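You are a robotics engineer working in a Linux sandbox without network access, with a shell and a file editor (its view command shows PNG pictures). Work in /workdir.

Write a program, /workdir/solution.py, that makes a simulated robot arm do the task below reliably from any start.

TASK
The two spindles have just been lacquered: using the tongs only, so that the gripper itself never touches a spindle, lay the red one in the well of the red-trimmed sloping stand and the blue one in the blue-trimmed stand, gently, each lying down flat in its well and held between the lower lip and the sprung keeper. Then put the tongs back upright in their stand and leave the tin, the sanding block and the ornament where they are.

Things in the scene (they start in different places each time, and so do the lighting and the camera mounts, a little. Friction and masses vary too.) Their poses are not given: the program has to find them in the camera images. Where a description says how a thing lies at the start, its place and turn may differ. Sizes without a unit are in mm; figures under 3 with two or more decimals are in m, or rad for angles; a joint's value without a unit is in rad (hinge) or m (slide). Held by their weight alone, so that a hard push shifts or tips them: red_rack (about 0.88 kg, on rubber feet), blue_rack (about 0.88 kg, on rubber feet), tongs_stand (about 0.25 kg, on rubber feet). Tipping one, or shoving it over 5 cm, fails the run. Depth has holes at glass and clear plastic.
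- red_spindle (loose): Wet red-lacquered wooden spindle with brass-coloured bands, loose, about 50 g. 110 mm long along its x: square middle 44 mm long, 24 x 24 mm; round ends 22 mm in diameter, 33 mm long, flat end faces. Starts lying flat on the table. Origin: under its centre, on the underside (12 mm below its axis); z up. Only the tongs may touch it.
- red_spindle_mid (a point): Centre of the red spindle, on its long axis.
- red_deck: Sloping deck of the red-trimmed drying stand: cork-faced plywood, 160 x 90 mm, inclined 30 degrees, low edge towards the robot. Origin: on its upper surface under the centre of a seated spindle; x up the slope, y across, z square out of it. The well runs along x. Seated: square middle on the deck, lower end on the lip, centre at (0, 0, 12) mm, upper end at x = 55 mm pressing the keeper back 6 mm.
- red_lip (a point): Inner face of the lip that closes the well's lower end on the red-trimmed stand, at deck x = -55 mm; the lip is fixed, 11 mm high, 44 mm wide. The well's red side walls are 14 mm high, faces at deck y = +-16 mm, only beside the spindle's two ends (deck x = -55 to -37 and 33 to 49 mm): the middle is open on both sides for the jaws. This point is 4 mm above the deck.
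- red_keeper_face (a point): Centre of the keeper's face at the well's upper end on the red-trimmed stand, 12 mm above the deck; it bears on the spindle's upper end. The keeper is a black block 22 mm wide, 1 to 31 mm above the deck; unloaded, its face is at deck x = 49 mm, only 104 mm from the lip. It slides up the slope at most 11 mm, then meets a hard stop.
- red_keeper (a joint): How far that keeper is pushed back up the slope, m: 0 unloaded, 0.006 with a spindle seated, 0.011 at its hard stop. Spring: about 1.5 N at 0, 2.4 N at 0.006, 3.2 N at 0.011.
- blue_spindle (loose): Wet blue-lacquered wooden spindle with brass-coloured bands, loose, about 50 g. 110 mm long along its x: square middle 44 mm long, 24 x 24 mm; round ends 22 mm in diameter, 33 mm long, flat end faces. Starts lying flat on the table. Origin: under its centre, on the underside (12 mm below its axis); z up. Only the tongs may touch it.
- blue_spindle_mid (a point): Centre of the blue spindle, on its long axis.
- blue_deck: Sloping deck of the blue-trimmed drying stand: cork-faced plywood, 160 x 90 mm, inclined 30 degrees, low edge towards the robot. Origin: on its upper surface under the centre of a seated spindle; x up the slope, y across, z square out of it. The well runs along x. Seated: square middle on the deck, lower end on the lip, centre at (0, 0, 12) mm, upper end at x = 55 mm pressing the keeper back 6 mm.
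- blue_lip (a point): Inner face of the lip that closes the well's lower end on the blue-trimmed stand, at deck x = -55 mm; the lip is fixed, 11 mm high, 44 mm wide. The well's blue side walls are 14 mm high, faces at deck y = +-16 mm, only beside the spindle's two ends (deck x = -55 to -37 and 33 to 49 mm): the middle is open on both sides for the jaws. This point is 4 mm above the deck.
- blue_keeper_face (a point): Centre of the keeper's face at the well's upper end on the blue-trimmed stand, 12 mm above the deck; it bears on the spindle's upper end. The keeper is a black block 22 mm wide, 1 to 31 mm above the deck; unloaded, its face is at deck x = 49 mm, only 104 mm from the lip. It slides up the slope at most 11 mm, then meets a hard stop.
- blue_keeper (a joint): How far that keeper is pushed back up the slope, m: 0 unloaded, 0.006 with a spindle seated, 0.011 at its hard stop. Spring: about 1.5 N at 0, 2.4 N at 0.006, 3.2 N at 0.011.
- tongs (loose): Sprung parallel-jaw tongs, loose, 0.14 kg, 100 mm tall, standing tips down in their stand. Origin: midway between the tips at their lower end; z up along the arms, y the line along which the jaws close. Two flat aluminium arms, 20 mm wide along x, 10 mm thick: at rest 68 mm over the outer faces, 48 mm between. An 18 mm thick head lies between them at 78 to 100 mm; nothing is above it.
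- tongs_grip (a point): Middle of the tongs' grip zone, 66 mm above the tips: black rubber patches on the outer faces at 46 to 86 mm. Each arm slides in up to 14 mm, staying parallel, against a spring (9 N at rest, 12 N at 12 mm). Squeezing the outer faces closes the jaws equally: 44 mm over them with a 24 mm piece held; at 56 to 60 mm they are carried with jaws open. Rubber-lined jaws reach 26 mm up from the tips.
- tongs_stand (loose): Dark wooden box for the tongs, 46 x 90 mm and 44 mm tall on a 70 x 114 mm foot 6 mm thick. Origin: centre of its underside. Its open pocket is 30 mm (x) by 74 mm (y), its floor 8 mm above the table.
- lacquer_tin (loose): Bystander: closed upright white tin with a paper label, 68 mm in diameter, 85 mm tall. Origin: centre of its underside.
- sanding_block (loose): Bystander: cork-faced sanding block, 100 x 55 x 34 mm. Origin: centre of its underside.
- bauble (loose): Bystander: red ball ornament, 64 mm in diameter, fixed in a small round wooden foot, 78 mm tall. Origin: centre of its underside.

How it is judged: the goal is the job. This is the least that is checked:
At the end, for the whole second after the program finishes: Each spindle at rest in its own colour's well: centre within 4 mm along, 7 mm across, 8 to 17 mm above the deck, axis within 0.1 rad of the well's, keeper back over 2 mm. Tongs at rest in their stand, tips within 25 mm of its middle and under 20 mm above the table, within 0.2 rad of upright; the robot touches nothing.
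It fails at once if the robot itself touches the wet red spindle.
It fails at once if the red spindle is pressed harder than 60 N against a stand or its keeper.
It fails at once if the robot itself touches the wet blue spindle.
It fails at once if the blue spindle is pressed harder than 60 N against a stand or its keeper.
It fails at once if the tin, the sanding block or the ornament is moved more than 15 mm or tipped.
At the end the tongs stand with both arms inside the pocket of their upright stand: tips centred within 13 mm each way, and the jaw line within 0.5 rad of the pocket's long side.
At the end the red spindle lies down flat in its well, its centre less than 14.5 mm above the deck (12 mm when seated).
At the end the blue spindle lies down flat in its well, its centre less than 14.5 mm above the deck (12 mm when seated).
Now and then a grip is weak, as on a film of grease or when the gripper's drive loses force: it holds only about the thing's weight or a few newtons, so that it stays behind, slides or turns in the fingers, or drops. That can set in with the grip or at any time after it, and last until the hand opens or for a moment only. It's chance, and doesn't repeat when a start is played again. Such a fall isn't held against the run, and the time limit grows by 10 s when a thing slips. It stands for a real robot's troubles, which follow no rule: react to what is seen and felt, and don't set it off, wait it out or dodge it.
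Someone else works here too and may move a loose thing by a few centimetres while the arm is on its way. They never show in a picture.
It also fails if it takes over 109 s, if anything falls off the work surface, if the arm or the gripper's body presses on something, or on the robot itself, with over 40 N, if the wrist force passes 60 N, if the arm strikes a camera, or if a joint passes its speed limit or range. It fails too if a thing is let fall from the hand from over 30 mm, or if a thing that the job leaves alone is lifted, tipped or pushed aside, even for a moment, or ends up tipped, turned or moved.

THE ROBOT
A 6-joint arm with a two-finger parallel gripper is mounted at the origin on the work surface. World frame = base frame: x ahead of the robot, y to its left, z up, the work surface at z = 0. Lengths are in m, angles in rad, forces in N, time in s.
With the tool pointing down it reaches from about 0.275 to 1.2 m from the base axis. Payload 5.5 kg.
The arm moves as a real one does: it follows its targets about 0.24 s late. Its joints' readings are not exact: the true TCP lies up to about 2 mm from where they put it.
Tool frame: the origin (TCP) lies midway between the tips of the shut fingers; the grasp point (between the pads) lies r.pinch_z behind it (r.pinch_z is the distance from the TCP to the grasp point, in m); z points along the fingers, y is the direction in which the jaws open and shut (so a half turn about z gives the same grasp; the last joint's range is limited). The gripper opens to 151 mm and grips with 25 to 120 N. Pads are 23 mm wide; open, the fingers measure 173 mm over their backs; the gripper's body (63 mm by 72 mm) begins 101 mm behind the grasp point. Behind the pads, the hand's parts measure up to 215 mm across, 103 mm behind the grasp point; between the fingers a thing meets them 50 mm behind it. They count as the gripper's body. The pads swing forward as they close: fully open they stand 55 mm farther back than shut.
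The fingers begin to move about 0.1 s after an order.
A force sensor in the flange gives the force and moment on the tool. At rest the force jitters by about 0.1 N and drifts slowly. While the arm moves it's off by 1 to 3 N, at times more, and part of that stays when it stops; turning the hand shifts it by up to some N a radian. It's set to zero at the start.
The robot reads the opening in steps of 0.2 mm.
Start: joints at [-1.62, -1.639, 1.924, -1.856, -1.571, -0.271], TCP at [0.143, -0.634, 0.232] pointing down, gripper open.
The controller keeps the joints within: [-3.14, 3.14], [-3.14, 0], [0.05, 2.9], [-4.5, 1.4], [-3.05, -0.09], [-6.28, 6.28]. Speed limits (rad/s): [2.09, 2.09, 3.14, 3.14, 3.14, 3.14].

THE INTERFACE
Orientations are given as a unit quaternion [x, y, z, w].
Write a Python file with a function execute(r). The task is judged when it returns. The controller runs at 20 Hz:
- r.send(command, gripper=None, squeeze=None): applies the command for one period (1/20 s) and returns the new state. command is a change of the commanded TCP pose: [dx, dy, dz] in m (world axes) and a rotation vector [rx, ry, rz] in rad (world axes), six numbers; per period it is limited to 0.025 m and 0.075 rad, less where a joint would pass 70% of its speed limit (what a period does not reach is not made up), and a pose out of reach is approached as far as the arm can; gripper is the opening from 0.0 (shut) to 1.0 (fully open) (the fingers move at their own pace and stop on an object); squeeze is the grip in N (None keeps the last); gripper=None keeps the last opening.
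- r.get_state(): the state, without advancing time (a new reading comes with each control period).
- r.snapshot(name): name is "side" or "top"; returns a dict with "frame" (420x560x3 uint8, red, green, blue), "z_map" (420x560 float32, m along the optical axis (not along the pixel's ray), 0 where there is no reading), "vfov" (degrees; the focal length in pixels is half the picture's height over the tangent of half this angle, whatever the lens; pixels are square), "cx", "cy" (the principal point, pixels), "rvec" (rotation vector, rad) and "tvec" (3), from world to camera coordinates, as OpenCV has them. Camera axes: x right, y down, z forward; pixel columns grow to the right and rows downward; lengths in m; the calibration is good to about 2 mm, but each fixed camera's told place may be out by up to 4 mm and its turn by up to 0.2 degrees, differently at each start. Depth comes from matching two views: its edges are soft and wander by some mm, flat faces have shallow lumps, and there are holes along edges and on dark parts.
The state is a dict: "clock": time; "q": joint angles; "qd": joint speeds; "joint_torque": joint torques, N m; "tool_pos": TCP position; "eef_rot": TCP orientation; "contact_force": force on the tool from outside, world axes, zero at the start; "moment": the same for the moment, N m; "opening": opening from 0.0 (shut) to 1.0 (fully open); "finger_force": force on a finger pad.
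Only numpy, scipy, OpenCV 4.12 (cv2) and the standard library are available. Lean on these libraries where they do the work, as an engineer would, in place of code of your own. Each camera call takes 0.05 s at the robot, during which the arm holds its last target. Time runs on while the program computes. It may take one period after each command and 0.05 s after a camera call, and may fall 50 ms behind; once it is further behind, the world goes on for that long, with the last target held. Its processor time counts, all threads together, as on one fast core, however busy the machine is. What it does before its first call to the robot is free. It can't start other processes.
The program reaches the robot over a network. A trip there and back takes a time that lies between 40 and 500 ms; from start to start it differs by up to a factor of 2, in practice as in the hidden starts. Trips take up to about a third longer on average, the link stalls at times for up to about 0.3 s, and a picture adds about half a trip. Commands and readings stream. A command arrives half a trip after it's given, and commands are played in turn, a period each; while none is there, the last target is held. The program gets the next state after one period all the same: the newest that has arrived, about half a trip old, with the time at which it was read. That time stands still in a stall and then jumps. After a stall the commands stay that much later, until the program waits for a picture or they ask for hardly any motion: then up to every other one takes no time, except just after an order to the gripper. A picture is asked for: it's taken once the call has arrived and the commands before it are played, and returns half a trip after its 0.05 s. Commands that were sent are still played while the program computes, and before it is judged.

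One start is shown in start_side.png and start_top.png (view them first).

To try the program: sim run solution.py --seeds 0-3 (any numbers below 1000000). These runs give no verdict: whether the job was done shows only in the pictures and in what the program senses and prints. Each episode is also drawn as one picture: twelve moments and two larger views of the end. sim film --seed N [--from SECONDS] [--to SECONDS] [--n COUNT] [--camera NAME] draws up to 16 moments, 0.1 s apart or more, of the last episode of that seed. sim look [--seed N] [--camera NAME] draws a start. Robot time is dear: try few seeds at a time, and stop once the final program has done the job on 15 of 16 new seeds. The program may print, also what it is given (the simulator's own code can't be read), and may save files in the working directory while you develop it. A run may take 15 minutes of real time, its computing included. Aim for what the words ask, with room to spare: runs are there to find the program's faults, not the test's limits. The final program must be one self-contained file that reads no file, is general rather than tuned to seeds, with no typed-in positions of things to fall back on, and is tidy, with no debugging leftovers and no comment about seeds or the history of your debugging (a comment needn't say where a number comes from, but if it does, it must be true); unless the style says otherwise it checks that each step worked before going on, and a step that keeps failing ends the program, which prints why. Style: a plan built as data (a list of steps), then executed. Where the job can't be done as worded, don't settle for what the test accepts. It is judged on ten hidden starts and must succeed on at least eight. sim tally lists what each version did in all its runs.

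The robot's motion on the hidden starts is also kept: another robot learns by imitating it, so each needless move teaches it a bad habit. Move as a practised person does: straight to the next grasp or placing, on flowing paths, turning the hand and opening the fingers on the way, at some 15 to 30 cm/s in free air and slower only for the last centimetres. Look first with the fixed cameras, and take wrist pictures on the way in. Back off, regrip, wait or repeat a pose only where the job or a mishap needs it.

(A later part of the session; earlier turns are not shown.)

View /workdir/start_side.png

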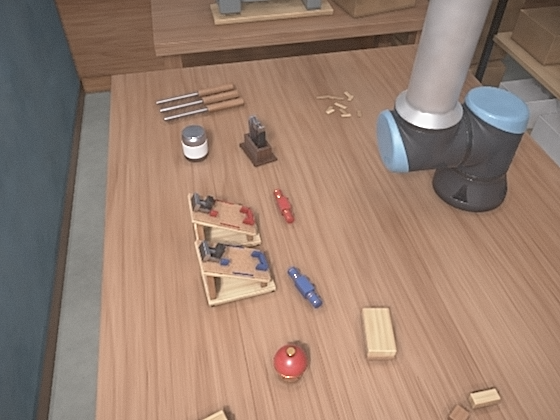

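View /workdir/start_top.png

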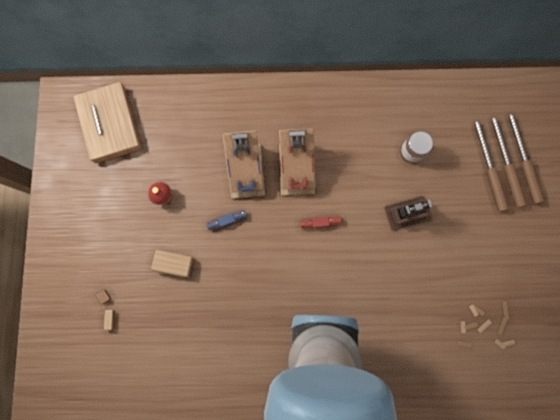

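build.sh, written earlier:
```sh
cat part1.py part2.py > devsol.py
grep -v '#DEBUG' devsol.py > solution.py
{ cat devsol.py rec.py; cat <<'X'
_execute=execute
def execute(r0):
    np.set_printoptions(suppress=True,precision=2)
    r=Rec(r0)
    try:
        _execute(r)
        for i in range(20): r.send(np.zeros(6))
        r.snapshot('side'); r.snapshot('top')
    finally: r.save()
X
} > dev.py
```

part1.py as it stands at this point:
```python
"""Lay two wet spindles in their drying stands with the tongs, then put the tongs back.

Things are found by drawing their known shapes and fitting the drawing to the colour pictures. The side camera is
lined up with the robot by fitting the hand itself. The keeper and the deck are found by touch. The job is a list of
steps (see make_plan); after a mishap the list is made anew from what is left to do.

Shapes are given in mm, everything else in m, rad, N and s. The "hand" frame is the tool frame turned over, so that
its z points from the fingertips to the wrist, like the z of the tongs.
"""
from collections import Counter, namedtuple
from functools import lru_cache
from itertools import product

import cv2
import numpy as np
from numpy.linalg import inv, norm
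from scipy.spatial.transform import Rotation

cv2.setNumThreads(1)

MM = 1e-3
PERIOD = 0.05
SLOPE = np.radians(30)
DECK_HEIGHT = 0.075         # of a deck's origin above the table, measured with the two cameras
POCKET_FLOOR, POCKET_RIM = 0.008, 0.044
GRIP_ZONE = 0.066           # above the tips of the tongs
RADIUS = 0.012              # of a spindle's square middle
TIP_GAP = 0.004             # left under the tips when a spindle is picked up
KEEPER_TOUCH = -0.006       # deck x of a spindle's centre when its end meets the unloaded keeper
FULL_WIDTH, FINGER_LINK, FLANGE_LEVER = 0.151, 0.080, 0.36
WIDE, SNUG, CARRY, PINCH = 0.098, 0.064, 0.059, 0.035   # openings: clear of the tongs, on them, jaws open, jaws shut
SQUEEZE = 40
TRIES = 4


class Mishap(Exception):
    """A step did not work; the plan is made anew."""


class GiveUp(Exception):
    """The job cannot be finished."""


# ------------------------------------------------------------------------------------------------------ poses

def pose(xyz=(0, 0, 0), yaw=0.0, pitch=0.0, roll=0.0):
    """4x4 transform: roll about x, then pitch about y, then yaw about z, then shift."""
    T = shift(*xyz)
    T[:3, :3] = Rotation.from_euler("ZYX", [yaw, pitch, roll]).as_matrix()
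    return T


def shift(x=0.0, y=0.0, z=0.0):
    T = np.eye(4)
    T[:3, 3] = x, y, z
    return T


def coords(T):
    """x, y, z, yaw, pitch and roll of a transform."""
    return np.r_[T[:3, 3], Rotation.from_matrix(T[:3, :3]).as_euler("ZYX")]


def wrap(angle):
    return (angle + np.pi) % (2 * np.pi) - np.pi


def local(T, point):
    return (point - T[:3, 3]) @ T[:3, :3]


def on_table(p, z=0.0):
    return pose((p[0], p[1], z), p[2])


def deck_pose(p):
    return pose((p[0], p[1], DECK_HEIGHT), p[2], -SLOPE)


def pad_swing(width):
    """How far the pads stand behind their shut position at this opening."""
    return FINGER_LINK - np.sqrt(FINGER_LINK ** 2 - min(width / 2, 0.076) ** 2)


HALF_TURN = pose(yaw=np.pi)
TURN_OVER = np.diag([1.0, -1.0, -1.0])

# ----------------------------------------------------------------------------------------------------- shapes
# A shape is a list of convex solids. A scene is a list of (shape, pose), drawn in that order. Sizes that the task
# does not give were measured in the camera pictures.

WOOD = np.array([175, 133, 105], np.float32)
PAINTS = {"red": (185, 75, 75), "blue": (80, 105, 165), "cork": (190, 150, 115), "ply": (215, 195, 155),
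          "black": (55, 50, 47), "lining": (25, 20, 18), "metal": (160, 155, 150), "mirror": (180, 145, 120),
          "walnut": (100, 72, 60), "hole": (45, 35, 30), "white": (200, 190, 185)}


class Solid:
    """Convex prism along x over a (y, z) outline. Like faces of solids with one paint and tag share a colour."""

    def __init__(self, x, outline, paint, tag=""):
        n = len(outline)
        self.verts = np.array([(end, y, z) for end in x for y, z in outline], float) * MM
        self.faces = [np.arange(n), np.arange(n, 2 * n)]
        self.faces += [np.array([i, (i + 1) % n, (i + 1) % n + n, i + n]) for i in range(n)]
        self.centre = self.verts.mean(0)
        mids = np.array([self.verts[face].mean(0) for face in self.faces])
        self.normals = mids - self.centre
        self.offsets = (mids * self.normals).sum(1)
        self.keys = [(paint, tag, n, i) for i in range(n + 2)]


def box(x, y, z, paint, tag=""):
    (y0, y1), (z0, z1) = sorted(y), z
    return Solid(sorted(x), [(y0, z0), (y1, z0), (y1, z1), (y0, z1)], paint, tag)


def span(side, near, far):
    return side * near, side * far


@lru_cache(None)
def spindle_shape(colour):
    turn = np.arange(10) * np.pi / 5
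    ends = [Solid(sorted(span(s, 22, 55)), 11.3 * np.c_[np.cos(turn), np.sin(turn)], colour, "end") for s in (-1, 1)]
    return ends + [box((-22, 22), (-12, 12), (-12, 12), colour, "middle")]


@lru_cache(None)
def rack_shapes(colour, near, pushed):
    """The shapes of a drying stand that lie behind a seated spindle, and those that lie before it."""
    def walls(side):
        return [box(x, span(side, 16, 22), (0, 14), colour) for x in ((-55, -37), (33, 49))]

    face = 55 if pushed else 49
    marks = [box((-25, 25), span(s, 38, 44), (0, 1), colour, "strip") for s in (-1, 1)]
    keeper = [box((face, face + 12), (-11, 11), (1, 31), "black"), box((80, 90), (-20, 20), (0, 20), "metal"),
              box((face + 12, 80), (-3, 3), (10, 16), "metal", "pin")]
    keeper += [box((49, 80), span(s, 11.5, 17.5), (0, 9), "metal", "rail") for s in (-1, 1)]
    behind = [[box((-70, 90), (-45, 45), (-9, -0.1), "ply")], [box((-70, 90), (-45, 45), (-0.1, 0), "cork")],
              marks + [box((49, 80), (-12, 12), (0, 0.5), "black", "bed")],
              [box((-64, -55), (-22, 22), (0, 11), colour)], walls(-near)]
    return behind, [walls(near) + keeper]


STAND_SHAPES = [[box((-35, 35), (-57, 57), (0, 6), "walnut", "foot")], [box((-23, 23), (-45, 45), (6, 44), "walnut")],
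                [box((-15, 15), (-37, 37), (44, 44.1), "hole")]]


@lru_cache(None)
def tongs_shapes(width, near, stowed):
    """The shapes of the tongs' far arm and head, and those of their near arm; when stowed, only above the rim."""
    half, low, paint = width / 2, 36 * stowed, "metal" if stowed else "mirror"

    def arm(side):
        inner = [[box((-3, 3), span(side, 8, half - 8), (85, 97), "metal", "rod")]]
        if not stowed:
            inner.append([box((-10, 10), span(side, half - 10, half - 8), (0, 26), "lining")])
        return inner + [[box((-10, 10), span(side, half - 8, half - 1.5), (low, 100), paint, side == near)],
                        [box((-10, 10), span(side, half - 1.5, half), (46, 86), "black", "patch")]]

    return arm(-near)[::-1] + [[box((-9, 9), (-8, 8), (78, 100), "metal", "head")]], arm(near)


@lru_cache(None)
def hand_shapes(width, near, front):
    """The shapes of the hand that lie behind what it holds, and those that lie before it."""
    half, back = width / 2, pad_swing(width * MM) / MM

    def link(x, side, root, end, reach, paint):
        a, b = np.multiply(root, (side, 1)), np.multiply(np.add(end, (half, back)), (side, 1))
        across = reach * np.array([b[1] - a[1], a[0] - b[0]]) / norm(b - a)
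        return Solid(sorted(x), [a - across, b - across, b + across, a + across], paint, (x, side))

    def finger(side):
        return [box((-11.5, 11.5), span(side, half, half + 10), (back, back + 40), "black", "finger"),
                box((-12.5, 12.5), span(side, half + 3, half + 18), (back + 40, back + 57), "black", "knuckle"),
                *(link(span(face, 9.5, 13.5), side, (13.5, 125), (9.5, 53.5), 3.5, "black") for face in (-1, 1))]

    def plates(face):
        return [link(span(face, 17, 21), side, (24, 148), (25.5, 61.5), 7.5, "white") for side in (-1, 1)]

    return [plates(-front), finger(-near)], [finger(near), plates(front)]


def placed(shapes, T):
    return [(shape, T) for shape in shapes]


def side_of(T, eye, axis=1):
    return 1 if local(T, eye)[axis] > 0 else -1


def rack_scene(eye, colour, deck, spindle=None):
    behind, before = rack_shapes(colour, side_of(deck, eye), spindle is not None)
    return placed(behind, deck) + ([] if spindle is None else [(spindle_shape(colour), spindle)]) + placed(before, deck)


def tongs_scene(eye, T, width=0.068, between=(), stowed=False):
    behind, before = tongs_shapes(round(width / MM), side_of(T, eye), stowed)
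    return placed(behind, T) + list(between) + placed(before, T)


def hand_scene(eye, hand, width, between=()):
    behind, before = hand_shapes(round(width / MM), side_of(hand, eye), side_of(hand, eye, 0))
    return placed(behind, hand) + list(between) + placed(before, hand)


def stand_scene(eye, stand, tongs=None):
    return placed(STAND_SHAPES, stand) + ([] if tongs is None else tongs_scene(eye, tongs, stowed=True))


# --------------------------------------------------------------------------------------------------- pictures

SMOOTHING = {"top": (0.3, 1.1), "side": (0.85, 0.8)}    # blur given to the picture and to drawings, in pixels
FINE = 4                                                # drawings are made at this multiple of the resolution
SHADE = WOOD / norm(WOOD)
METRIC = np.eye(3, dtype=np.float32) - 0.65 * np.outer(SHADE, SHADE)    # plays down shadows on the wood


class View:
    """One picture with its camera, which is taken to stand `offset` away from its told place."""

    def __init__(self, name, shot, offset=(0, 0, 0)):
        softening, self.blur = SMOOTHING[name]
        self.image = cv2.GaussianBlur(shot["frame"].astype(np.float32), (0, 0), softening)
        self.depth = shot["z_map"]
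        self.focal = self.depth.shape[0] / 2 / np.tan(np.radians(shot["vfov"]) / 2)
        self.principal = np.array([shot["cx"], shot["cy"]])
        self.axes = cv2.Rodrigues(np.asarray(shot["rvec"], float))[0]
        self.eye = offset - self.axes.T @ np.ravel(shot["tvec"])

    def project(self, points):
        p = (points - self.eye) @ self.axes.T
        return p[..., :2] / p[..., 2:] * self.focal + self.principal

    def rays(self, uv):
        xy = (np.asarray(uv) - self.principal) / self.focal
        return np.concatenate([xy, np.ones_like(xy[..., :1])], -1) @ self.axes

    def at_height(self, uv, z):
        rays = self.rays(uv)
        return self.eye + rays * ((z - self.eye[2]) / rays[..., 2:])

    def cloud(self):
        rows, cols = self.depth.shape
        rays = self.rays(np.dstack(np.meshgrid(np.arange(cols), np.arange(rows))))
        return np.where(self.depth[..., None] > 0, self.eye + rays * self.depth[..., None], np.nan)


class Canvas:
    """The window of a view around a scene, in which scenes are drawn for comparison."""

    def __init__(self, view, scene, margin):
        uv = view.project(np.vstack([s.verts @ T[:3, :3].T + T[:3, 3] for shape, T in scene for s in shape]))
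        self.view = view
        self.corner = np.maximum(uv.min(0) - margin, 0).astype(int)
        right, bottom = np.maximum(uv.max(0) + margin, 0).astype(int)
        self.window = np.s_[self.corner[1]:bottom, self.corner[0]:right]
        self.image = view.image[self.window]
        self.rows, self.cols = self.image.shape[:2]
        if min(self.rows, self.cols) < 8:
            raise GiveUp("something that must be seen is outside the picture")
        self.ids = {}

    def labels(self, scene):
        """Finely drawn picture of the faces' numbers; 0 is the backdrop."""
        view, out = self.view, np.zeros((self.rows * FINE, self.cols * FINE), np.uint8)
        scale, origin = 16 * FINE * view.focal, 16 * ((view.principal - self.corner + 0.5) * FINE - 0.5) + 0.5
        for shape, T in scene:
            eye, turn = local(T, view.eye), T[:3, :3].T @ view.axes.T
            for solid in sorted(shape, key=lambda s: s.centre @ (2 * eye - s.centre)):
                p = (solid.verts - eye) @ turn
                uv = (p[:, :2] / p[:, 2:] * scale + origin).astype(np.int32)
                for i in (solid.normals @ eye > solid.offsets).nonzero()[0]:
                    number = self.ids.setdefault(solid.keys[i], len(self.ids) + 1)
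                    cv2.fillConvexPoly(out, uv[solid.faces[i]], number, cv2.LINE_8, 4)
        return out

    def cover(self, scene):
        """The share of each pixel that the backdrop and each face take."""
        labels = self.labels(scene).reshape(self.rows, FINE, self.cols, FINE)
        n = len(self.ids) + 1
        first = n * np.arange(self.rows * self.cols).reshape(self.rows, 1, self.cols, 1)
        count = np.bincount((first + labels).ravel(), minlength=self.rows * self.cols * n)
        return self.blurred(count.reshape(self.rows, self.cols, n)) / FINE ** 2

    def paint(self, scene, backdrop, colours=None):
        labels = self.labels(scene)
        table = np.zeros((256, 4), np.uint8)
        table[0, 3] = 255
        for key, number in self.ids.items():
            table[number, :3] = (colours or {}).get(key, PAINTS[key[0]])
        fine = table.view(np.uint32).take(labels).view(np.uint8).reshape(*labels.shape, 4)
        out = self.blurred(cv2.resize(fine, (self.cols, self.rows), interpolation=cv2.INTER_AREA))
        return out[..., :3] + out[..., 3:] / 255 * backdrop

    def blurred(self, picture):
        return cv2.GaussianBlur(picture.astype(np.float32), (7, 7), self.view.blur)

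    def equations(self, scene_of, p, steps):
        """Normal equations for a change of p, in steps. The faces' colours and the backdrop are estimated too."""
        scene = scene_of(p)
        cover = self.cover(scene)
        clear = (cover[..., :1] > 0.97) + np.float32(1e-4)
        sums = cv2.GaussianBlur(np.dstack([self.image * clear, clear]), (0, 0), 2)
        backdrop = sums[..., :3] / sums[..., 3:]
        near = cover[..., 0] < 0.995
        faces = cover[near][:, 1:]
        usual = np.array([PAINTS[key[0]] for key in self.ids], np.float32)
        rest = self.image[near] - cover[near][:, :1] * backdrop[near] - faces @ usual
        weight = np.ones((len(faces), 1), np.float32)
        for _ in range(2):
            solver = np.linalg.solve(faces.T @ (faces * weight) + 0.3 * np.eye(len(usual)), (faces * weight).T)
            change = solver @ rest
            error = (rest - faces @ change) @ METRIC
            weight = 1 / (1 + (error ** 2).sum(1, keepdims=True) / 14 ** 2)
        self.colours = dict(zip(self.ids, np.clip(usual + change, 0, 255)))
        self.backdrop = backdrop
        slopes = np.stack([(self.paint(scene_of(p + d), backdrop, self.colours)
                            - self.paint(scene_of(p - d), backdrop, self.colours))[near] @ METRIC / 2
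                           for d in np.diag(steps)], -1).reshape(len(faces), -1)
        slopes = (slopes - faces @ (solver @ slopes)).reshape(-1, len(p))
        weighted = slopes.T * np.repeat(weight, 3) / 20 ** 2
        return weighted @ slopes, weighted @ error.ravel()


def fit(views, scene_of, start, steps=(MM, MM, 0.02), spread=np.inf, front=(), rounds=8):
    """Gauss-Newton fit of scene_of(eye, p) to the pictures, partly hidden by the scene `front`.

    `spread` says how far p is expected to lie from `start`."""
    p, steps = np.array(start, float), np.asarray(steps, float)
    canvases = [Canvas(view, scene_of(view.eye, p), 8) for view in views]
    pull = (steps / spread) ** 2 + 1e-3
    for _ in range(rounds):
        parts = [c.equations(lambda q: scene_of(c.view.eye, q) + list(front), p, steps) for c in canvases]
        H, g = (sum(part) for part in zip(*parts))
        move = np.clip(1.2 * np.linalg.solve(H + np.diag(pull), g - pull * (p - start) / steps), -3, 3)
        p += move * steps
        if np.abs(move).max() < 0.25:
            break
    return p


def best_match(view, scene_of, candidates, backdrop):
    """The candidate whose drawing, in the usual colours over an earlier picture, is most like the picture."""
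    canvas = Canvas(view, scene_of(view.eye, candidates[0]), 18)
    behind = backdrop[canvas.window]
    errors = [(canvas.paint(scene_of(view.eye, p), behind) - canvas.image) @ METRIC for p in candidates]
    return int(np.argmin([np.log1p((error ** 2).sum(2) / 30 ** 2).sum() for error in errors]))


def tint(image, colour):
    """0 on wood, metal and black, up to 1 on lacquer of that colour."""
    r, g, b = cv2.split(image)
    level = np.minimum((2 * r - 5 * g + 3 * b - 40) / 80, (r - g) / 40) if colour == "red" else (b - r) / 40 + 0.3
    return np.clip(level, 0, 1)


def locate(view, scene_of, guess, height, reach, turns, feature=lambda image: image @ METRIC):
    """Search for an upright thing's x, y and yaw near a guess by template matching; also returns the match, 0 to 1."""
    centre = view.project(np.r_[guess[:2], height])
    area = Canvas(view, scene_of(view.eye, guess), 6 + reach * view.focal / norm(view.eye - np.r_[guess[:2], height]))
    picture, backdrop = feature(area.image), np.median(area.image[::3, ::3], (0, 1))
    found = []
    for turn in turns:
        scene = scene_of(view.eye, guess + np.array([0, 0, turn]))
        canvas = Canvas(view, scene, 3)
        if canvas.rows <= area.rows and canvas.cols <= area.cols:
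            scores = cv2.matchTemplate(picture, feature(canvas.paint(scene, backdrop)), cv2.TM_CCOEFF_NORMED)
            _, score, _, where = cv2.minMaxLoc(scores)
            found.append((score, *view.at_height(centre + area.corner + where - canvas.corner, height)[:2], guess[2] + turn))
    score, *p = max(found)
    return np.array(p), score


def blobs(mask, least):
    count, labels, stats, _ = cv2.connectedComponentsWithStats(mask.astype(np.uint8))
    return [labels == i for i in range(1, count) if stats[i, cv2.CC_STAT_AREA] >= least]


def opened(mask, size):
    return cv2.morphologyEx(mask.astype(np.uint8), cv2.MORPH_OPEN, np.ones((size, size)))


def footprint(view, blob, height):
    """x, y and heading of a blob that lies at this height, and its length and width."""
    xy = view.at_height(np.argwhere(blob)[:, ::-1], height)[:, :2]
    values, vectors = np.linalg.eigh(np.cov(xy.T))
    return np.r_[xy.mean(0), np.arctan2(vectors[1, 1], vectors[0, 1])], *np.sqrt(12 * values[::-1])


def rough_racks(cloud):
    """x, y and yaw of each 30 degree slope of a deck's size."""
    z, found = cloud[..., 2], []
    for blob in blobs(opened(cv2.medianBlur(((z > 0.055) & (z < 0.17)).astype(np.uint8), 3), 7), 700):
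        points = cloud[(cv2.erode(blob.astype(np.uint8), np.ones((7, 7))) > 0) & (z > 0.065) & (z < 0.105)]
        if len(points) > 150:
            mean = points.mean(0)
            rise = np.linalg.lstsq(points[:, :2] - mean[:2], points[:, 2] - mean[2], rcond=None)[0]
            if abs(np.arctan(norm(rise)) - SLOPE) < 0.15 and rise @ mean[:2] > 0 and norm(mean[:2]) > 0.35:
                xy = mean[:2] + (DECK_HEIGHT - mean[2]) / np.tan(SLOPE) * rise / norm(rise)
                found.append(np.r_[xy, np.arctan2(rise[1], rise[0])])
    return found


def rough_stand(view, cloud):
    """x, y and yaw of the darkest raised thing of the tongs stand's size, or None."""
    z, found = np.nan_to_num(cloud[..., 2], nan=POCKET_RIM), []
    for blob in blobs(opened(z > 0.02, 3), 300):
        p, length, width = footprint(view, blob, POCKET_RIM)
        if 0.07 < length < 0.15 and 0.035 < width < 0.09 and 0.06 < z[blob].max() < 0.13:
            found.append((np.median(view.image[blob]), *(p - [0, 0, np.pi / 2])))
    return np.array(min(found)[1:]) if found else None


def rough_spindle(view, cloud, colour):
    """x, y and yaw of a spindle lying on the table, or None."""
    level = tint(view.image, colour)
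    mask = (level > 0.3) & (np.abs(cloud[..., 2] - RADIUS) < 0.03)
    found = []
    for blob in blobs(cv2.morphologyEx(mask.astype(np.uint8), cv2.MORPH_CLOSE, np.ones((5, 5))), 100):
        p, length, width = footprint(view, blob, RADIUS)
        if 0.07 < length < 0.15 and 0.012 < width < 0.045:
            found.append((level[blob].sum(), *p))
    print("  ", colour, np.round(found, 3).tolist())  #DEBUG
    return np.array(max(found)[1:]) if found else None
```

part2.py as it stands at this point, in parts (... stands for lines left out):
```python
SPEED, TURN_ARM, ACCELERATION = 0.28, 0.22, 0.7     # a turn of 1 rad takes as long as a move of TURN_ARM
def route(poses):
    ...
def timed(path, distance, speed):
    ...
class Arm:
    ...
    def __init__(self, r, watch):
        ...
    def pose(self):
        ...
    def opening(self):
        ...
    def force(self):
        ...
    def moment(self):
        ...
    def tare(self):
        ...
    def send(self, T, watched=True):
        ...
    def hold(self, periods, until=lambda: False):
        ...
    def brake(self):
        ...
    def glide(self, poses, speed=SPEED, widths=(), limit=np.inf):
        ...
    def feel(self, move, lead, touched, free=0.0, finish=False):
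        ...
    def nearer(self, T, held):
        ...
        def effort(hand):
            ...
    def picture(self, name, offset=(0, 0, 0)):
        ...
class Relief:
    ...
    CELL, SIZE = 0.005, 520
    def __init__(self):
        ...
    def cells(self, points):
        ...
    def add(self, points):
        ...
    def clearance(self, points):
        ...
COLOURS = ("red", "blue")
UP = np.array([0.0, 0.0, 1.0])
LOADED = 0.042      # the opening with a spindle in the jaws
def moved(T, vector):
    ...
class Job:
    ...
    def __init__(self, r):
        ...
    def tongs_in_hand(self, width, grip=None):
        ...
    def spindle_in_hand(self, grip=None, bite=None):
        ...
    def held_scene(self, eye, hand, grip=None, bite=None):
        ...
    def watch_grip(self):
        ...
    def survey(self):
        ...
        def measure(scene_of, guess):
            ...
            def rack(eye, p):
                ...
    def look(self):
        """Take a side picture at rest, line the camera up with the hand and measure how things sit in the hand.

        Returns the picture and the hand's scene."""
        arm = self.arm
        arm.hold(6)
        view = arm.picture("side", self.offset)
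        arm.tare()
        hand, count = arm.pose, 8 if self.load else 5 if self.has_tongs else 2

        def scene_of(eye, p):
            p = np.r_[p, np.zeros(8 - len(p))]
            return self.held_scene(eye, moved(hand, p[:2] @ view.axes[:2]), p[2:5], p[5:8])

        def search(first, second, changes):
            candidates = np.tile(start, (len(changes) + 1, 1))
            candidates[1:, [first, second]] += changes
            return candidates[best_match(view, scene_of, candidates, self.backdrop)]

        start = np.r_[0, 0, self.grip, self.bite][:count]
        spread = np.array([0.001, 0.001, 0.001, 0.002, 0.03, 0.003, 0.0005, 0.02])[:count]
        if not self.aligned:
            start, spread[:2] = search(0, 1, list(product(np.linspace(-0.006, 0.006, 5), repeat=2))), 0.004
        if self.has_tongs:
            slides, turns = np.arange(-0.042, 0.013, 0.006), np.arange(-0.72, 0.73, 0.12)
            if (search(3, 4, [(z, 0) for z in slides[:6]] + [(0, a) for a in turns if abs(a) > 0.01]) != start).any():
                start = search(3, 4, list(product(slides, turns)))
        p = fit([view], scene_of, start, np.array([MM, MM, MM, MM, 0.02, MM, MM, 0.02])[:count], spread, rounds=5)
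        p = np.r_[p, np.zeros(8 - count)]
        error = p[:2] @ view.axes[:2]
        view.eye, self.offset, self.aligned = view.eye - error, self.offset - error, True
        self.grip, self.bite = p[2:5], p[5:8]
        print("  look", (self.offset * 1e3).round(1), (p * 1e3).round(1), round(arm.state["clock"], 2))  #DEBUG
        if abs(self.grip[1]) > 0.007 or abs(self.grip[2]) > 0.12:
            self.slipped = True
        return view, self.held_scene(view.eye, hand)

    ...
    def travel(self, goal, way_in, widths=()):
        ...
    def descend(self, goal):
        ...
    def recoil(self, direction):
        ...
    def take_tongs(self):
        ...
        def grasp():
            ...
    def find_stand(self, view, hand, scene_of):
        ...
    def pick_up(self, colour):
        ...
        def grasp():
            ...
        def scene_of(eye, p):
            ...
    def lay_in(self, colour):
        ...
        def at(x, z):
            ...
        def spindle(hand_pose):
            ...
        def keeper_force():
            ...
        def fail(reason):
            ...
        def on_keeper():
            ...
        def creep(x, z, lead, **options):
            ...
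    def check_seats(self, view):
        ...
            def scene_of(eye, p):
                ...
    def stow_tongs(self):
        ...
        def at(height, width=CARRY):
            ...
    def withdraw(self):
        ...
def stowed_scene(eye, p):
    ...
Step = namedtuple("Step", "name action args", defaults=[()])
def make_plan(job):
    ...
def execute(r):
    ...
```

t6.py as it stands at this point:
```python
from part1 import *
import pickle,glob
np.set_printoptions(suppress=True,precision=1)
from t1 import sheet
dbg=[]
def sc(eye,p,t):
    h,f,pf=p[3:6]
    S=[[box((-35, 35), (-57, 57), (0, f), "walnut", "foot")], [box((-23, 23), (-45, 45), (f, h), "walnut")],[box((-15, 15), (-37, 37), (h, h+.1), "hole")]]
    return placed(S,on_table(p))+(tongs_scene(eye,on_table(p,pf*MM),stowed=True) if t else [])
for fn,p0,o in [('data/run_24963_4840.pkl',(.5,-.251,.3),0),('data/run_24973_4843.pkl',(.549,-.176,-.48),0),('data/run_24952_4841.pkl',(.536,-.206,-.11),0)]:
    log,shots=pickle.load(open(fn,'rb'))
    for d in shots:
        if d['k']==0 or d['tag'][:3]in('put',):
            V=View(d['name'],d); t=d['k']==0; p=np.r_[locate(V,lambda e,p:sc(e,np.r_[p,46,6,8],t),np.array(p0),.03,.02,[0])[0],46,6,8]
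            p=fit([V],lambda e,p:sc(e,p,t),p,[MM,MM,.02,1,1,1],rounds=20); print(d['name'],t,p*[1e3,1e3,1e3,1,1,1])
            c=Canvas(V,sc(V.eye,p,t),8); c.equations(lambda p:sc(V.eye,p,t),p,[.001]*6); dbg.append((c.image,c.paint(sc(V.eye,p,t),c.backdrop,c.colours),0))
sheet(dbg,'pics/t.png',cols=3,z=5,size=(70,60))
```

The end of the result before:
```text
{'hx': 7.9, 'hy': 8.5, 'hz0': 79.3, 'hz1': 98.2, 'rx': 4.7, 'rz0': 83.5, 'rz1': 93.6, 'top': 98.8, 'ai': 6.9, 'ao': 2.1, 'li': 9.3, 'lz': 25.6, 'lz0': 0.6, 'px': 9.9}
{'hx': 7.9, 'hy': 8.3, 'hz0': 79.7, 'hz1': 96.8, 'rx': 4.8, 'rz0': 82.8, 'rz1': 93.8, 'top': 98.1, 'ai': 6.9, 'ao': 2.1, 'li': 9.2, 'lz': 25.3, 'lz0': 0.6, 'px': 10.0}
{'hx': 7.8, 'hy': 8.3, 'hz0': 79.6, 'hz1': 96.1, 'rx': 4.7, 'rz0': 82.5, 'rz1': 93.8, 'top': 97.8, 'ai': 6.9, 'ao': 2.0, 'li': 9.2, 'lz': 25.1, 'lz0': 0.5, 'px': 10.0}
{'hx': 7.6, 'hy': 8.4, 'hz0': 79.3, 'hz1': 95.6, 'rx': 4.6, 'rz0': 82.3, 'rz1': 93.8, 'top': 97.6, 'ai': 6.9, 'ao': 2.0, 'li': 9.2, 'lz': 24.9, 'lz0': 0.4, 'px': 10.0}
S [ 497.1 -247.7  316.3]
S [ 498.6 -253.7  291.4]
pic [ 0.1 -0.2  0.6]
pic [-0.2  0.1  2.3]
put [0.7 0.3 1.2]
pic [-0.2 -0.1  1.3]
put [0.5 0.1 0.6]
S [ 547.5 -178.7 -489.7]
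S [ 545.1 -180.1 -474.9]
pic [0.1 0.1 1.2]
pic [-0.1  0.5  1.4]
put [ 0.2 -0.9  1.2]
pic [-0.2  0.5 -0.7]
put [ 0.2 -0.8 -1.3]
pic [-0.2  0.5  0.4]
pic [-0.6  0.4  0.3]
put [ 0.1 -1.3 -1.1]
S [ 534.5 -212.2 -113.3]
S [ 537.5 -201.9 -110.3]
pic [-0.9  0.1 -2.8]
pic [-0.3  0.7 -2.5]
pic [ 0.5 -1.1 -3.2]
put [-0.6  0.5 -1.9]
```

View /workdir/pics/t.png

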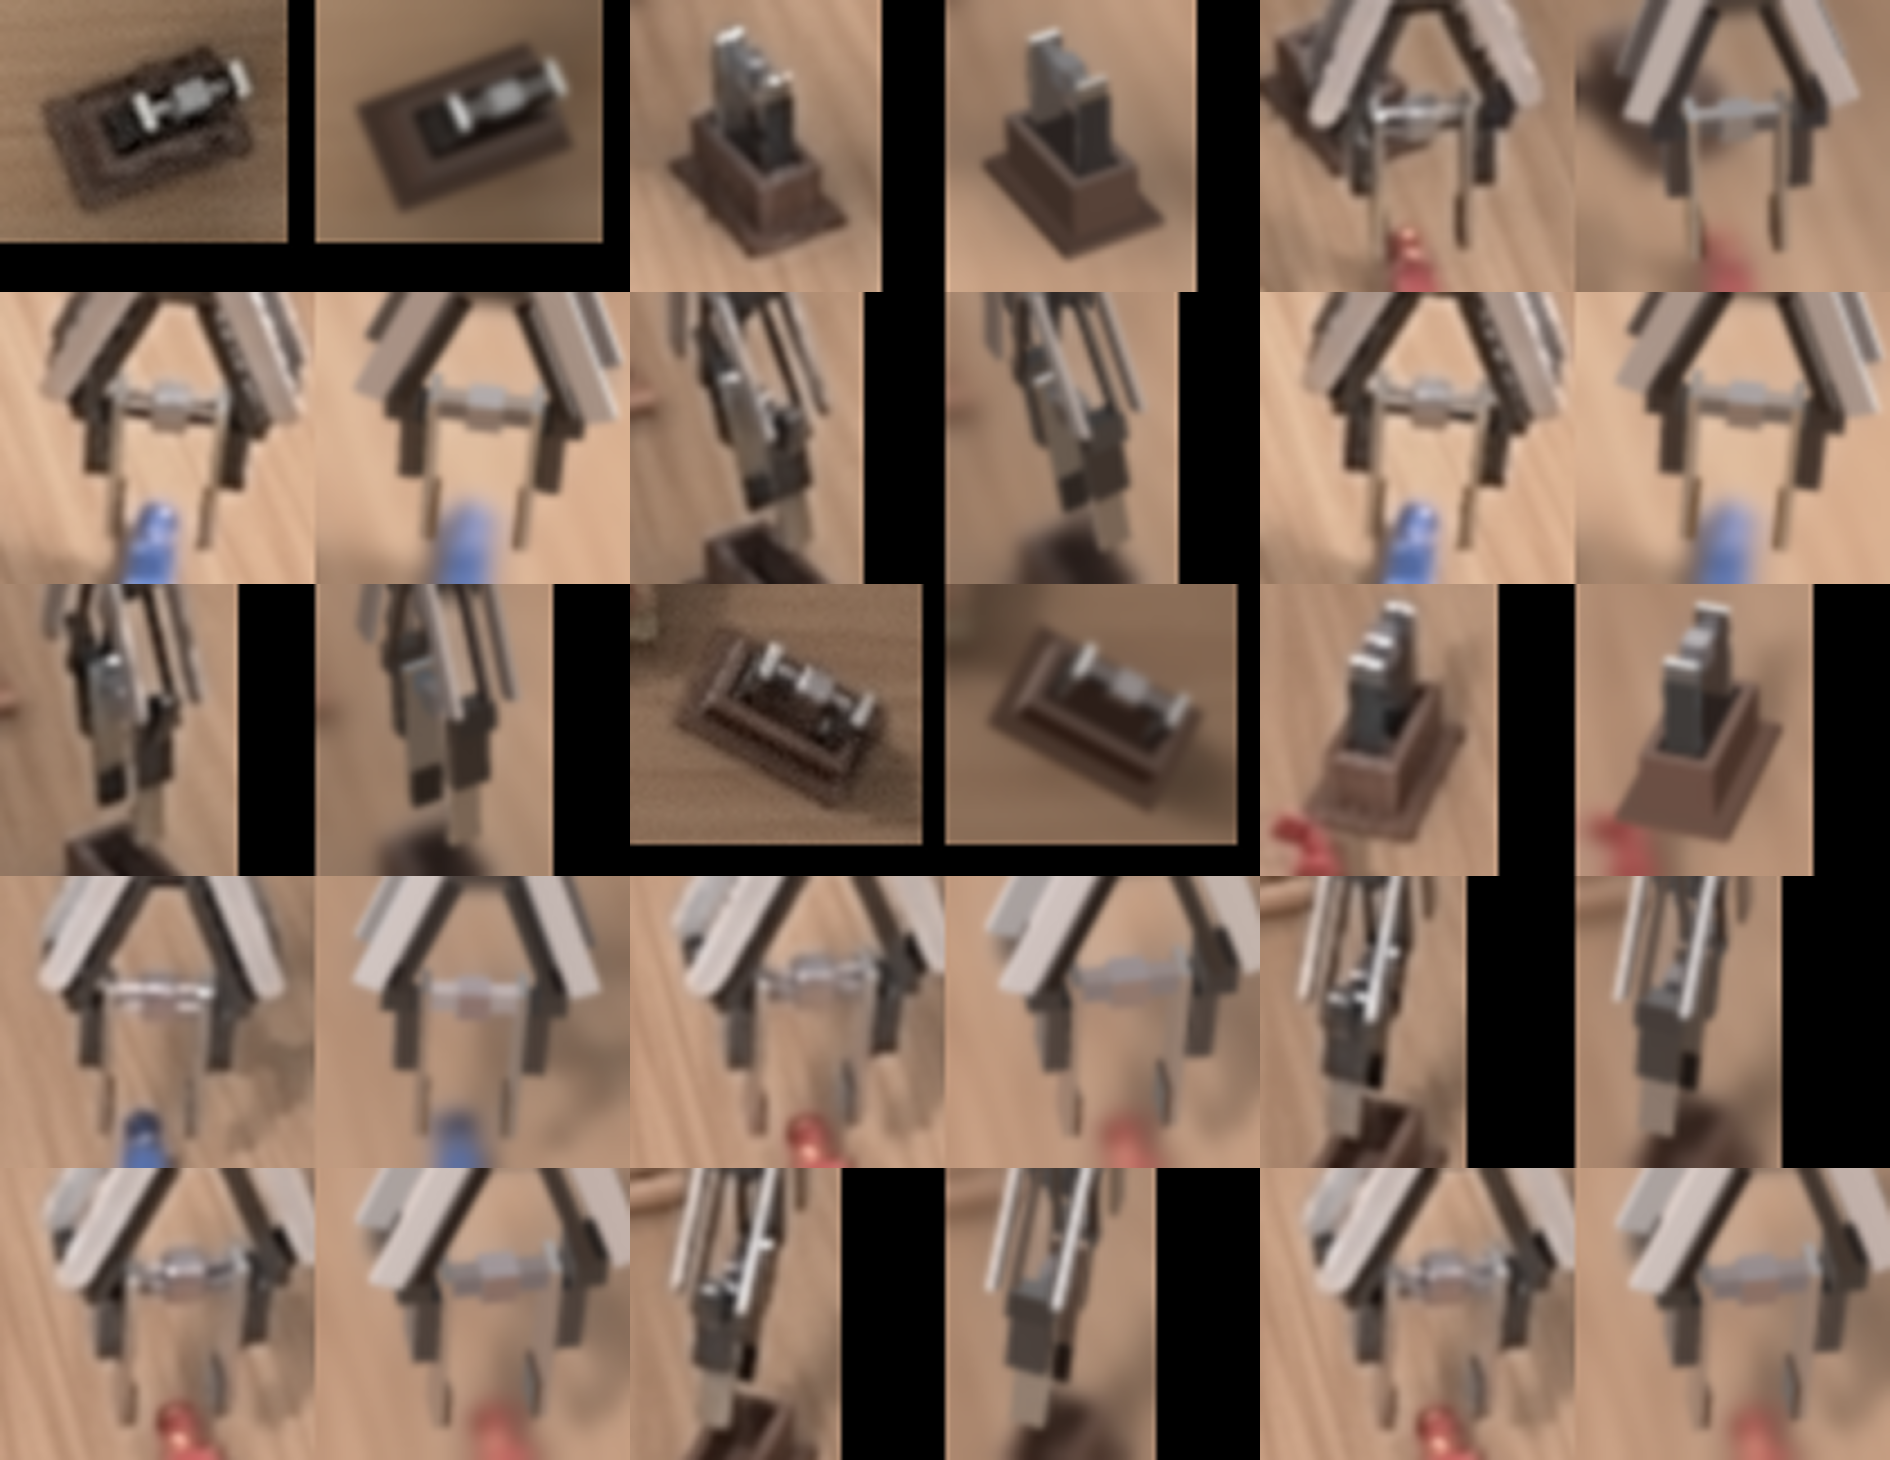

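```bash
cd /workdir; python3 - <<'E'
s=open('part1.py').read()
a=s.index("    def arm(side):"); b=s.index("@lru_cache(None)\ndef hand_shapes")
s=s[:a]+'''    def arm(side):
        inner = [[box((-4.5, 4.5), span(side, 8.5, half - 7), (82.5, 94), "metal", "rod")]]
        if not stowed:
            inner.append([box((-10, 10), span(side, half - 9.3, half - 7), (0.5, 25), "lining")])
        return inner + [[box((-10, 10), span(side, half - 7, half - 2), (low, 98), paint, side == near)],
                        [box((-10, 10), span(side, half - 2, half), (low or 46, 86), "black", "patch")]]

    return arm(-near)[::-1] + [[box((-7.5, 7.5), (-8.5, 8.5), (79, 96), "metal", "head")]], arm(near)


'''+s[b:]
s=s.replace('"lining": (25, 20, 18)','"lining": (45, 38, 35)')
open('part1.py','w').write(s)
s=open('part2.py').read()
s=s.replace("spread = np.array([0.001, 0.001, 0.001, 0.002, 0.03, 0.003, 0.0005, 0.02])[:count]","spread = np.array([0.001, 0.001, 0.0005, 0.0004, 0.006, 0.003, 0.0003, 0.01])[:count]")
s=s.replace("""                start = search(3, 4, list(product(slides, turns)))
""","""                start, spread[3:5] = search(3, 4, list(product(slides, turns))), (0.003, 0.05)
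""")
open('part2.py','w').write(s)
E
sh build.sh
cat > t8.py <<'E'
from devsol import *
import pickle,time,sys,io,contextlib
np.set_printoptions(suppress=True,precision=1,linewidth=200)
class R:
    pinch_z=.018
    def get_state(s): return s.d['state']
    def send(s,*a,**k): return s.d['state']
    def snapshot(s,n): return s.d
for fn,o in [('data/run_24963_4840.pkl',(1.3,-.2,0)),('data/run_24973_4843.pkl',(1.8,.7,-1.2)),('data/run_24952_4841.pkl',(-5,-2.2,3.2))]:
    log,shots=pickle.load(open(fn,'rb'))
    for d in shots:
        if d['tag'][:3] not in('put','pic','lay') : continue
        out=[]
        for g in [(0,0,0),(0,.005,0),(0,.02,0),(0,0,.1),(0,0,-.3),(0,.012,.2)]:
            r=R(); r.d=d; j=Job(r); j.backdrop=View('side',shots[1]).image; j.offset=np.array(o)*MM; j.aligned=j.has_tongs=True; j.grip=np.array(g,float)
            j.load=None if d['tag'][:3]!='lay' else 'red' if 'red' in d['tag'] else 'blue'
            t=time.time()
            with contextlib.redirect_stdout(io.StringIO()): j.look()
            out.append('%s%s %.2f'%(j.grip*[1e3,1e3,1e2], j.bite*[1e3,1e3,1e2] if j.load and not any(g) else '',time.time()-t))
        print(d['tag'][:3],*out)
E
OMP_NUM_THREADS=1 python3 t8.py
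```

```text
pic [-0.2  1.3 -1.4] 0.26 [-0.5  4.5 -0.1] 0.05 [-0.2  1.  -1.6] 0.20 [-0.1 -0.2  9.6] 0.04 [0.  2.8 3.2] 0.25 [0.  5.4 8.4] 0.23
lay [1.  0.1 0.7][-1.8  0.2  3.2] 0.11 [ 0.6  4.5 -0.1] 0.10 [1.2 0.6 2.9] 0.34 [1.2 0.4 2.6] 0.35 [1.3 0.1 3.8] 0.34 [1.1 0.4 2.7] 0.34
pic [-0.   2.3  1.5] 0.27 [0.1 2.1 0.8] 0.27 [-0.   3.5  2.7] 0.27 [0.  0.1 9.6] 0.06 [-0.   2.8  3.2] 0.26 [-0.2 11.8 20.1] 0.04
put [ 0.4  0.1 -0. ] 0.05 [ 0.2  4.8 -0. ] 0.06 [ 0.3  1.2 -0.1] 0.21 [ 0.4  0.1 -0.8] 0.19 [ 0.2  0.5 -1.3] 0.21 [ 0.3  0.4 -1.1] 0.20
pic [-0.   1.5  1.1] 0.27 [-0.   1.1  1. ] 0.27 [-0.1  4.2  7.2] 0.28 [-0.2 -0.2  9.5] 0.06 [0.  3.6 7.3] 0.27 [-0.4 11.5 20. ] 0.06
lay [ 1.1 -0.1  0.4][-2.5  0.2  2.3] 0.13 [0.7 4.1 0.2] 0.13 [1.1 0.3 1.3] 0.33 [1.  1.2 1.1] 0.41 [1.  1.3 1.4] 0.39 [1.  1.2 1.1] 0.39
put [ 0.3 -0.  -0.1] 0.05 [ 0.1  4.7 -0.1] 0.05 [ 0.3  0.1 -1. ] 0.20 [ 0.2 -0.2 -1.3] 0.20 [ 0.2  0.  -1.6] 0.21 [ 0.2 -0.2 -1.5] 0.19
pic [-0.1  1.4 -2.1] 0.26 [-0.5  4.6 -0.2] 0.06 [-0.   1.  -1.2] 0.20 [-0.1 -0.2  9.7] 0.04 [-0.   1.7 -3.8] 0.26 [-0.1  1.7 -3.3] 0.24
lay [ 0.3 -1.7 -3.4][ 1.8 -0.   0.2] 0.39 [ 0.2 -2.  -3.4] 0.36 [ 0.3 -1.2 -2.9] 0.38 [ 0.3 -2.1 -2.6] 0.39 [ 0.3 -1.8 -3.1] 0.35 [ 0.3 -2.1 -3. ] 0.39
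pic [ 0.3  0.1 -0.2] 0.07 [0.1 1.8 0.6] 0.28 [ 0.1  7.9 12.1] 0.21 [0.2 0.  9.5] 0.05 [ 0.1  1.4 -1.1] 0.28 [ 0.1  1.6 -0.5] 0.28
put [ 0.3  0.  -0.4] 0.05 [ 0.3  4.7 -0.3] 0.05 [-0.1  0.4 -2.7] 0.19 [-0.1  0.3 -2.8] 0.17 [-0.2  0.1 -3.2] 0.19 [-0.2  0.2 -3.1] 0.17
pic [ 0.   6.7 11.5] 0.26 [0.  5.5 9.6] 0.23 [ 0.   8.1 13.8] 0.24 [-0.2 -0.2  9.5] 0.06 [ 0.1  7.3 15.2] 0.22 [0.1 5.4 8.6] 0.22
put [-0.6 -0.   0.1] 0.04 [-0.7  4.6  0.2] 0.04 [-0.5  0.8  0.7] 0.17 [-0.6  0.   0.3] 0.18 [-0.4  0.1  1. ] 0.19 [-0.4  0.2  1. ] 0.18
pic [0.  2.5 3. ] 0.28 [-0.  10.9 11.6] 0.22 [ 0.1  7.8 11.7] 0.24 [-0.1 -0.1  9.5] 0.06 [-0.  11.1  8.4] 0.25 [ 0.   1.2 -0.4] 0.29
pic [ 0.1  0.1 -0.3] 0.06 [-0.8  4.4 -0.5] 0.09 [-0.   0.9 -1.8] 0.23 [-0.3 -0.2  9.4] 0.06 [-0.   0.9 -1.5] 0.23 [ 0.   0.6 -1. ] 0.24
lay [ 0.1 -0.2 -0.1][ 2.6 -0.2 -0.9] 0.11 [-0.   3.8 -0. ] 0.16 [ 0.  -0.4 -0.5] 0.32 [-0.  -0.4 -0.8] 0.30 [-0.  -0.5 -0.7] 0.32 [-0.  -0.4 -0.8] 0.30
put [-0.5  0.1  0.1] 0.06 [-0.3  4.5  0.1] 0.05 [-0.5  0.7  0.1] 0.19 [-0.5  0.8  0.1] 0.20 [-0.5  0.7 -0.4] 0.20 [-0.5  0.8 -0.2] 0.21
pic [-0.6 -0.5 -0.3] 0.05 [-0.  -2.  -1.8] 0.21 [-0.1 -1.  -5.7] 0.24 [-0.1 -1.9 -2. ] 0.21 [-0.1 -1.6 -3.2] 0.22 [-0.1 -1.7 -3.3] 0.20
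pic [-0.2 -2.  -3.2] 0.24 [-0.  -2.4 -1.5] 0.21 [-0.2 -3.8  9.2] 0.20 [-0.  -2.2 -2.3] 0.22 [-0.1 -2.1 -2.3] 0.23 [-0.1 -2.2 -1.7] 0.24
lay [-1.  -0.4  0.5][ 0.3 -0.5  0.1] 0.10 [-0.7 -2.3  1.4] 0.36 [-0.7 -3.4  1.2] 0.33 [-0.6 -4.2  1.2] 0.42 [-0.6 -4.3  1. ] 0.40 [-0.6 -4.2  1.2] 0.40
pic [-1.4  0.2  0.4] 0.07 [-1.1  4.4  0.4] 0.06 [-1.3  1.5  1.8] 0.21 [-0.6  0.1  9. ] 0.07 [-1.2  1.5  2.1] 0.27 [-1.2  1.4  2.3] 0.26
lay [-0.7 -0.4  0.4][-5.3 -0.2  0.7] 0.16 [-0.6 -2.5  1.9] 0.34 [-0.6 -2.8  1.6] 0.33 [-0.6 -2.2  1.3] 0.35 [-0.5 -3.5  2.2] 0.33 [-0.6 -3.4  2.2] 0.34
put [-0.5 -0.2  0.2] 0.04 [-0.5  5.   0. ] 0.04 [-0.4 -1.2  1. ] 0.18 [-0.4 -1.3  0.9] 0.17 [-0.4 -1.3  2.4] 0.19 [-0.4 -1.5  0.2] 0.16
```

```bash
cd /workdir; python3 - <<'E'
s=open('part1.py').read()
s=s.replace('''    return int(np.argmin([np.log1p((error ** 2).sum(2) / 30 ** 2).sum() for error in errors]))''','''    costs = np.array([np.log1p((error ** 2).sum(2) / 30 ** 2).sum() for error in errors])
    print("    margin", round(costs[0] - costs[1:].min(), 1))  #DEBUG
    costs[0] -= margin
    return candidates[np.argmin(costs)]''').replace("candidates, backdrop):","candidates, backdrop, margin=0.0):")
open('part1.py','w').write(s)
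s=open('part2.py').read()
s=s.replace("return candidates[best_match(view, scene_of, candidates, self.backdrop)]","return best_match(view, scene_of, candidates, self.backdrop)")
open('part2.py','w').write(s)
E
sh build.sh
sed -e "s/with contextlib.redirect_stdout(io.StringIO()): j.look()/with contextlib.redirect_stdout(io.StringIO()) as f: j.look()/" -e "s/out.append(.*/out.append(str([l.split()[1] for l in f.getvalue().splitlines() if 'margin' in l]))/" t8.py > t9.py; OMP_NUM_THREADS=1 python3 t9.py | tr -d "'"
```

```text
pic [8.1, 15.7] [-2.2] [139.0, 139.0] [-4.6] [121.3, 131.0] [59.3, 71.4]
lay [-53.3] [-50.7] [456.5, 456.5] [33.4, 33.4] [274.6, 274.6] [154.1, 304.8]
pic [1.7, 33.1] [8.5, 8.5] [57.1, 70.7] [-5.5] [99.7, 127.4] [-3.7]
put [-11.2] [-16.6] [66.3, 66.3] [18.4, 18.4] [57.3, 57.3] [29.8, 54.3]
pic [1.5, 28.3] [10.5, 10.5] [60.8, 74.3] [-5.3] [99.1, 123.2] [-2.2]
lay [-129.5] [-117.0] [570.5, 570.5] [80.4, 98.8] [538.5, 563.3] [141.4, 317.6]
put [-16.4] [-21.7] [80.4, 80.4] [46.0, 46.0] [59.3, 59.3] [26.1, 68.6]
pic [0.8, 2.3] [-2.3] [131.3, 131.3] [-2.8] [63.5, 64.6] [66.5, 71.8]
lay [19.5, 19.5] [41.2, 177.9] [867.6, 881.9] [327.7, 327.7] [480.0, 480.0] [317.5, 843.4]
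pic [-0.7] [7.6, 7.6] [50.5, 57.5] [-4.6] [121.6, 157.1] [15.3, 20.9]
put [-19.1] [-24.1] [56.2, 56.2] [26.0, 26.0] [75.1, 75.1] [52.4, 72.4]
pic [7.2, 35.6] [15.1, 15.1] [48.6, 62.6] [-5.9] [122.0, 147.6] [12.7, 18.6]
put [-21.0] [-18.2] [64.3, 64.3] [7.2, 7.2] [91.2, 91.2] [38.7, 59.2]
pic [3.0, 38.7] [13.2, 15.4] [39.9, 53.2] [-6.8] [121.1, 152.0] [10.3, 11.7]
pic [-3.5] [-7.7] [170.5, 170.5] [-5.8] [161.2, 161.2] [99.1, 123.8]
lay [-50.4] [-2.1] [461.0, 461.0] [131.1, 131.1] [296.6, 296.6] [139.4, 408.7]
put [-27.2] [-32.6] [65.0, 65.0] [15.8, 24.3] [137.2, 138.8] [62.2, 80.4]
pic [-8.4] [9.3, 16.1] [153.4, 154.2] [8.5, 8.5] [61.1, 61.1] [96.2, 123.6]
pic [0.4, 0.4] [24.9, 45.6] [200.7, 206.7] [8.0, 8.0] [44.8, 44.8] [140.4, 164.4]
lay [-154.5] [177.0, 215.2] [831.3, 831.3] [154.1, 190.0] [435.2, 482.6] [187.9, 644.2]
pic [-27.4] [-39.4] [120.9, 120.9] [-1.5] [264.8, 276.4] [69.7, 106.5]
lay [-94.5] [100.7, 157.7] [741.4, 741.4] [43.7, 43.7] [439.1, 443.9] [308.5, 538.8]
put [-20.4] [-10.0] [31.6, 31.6] [12.0, 12.0] [76.0, 76.0] [46.4, 57.3]
```

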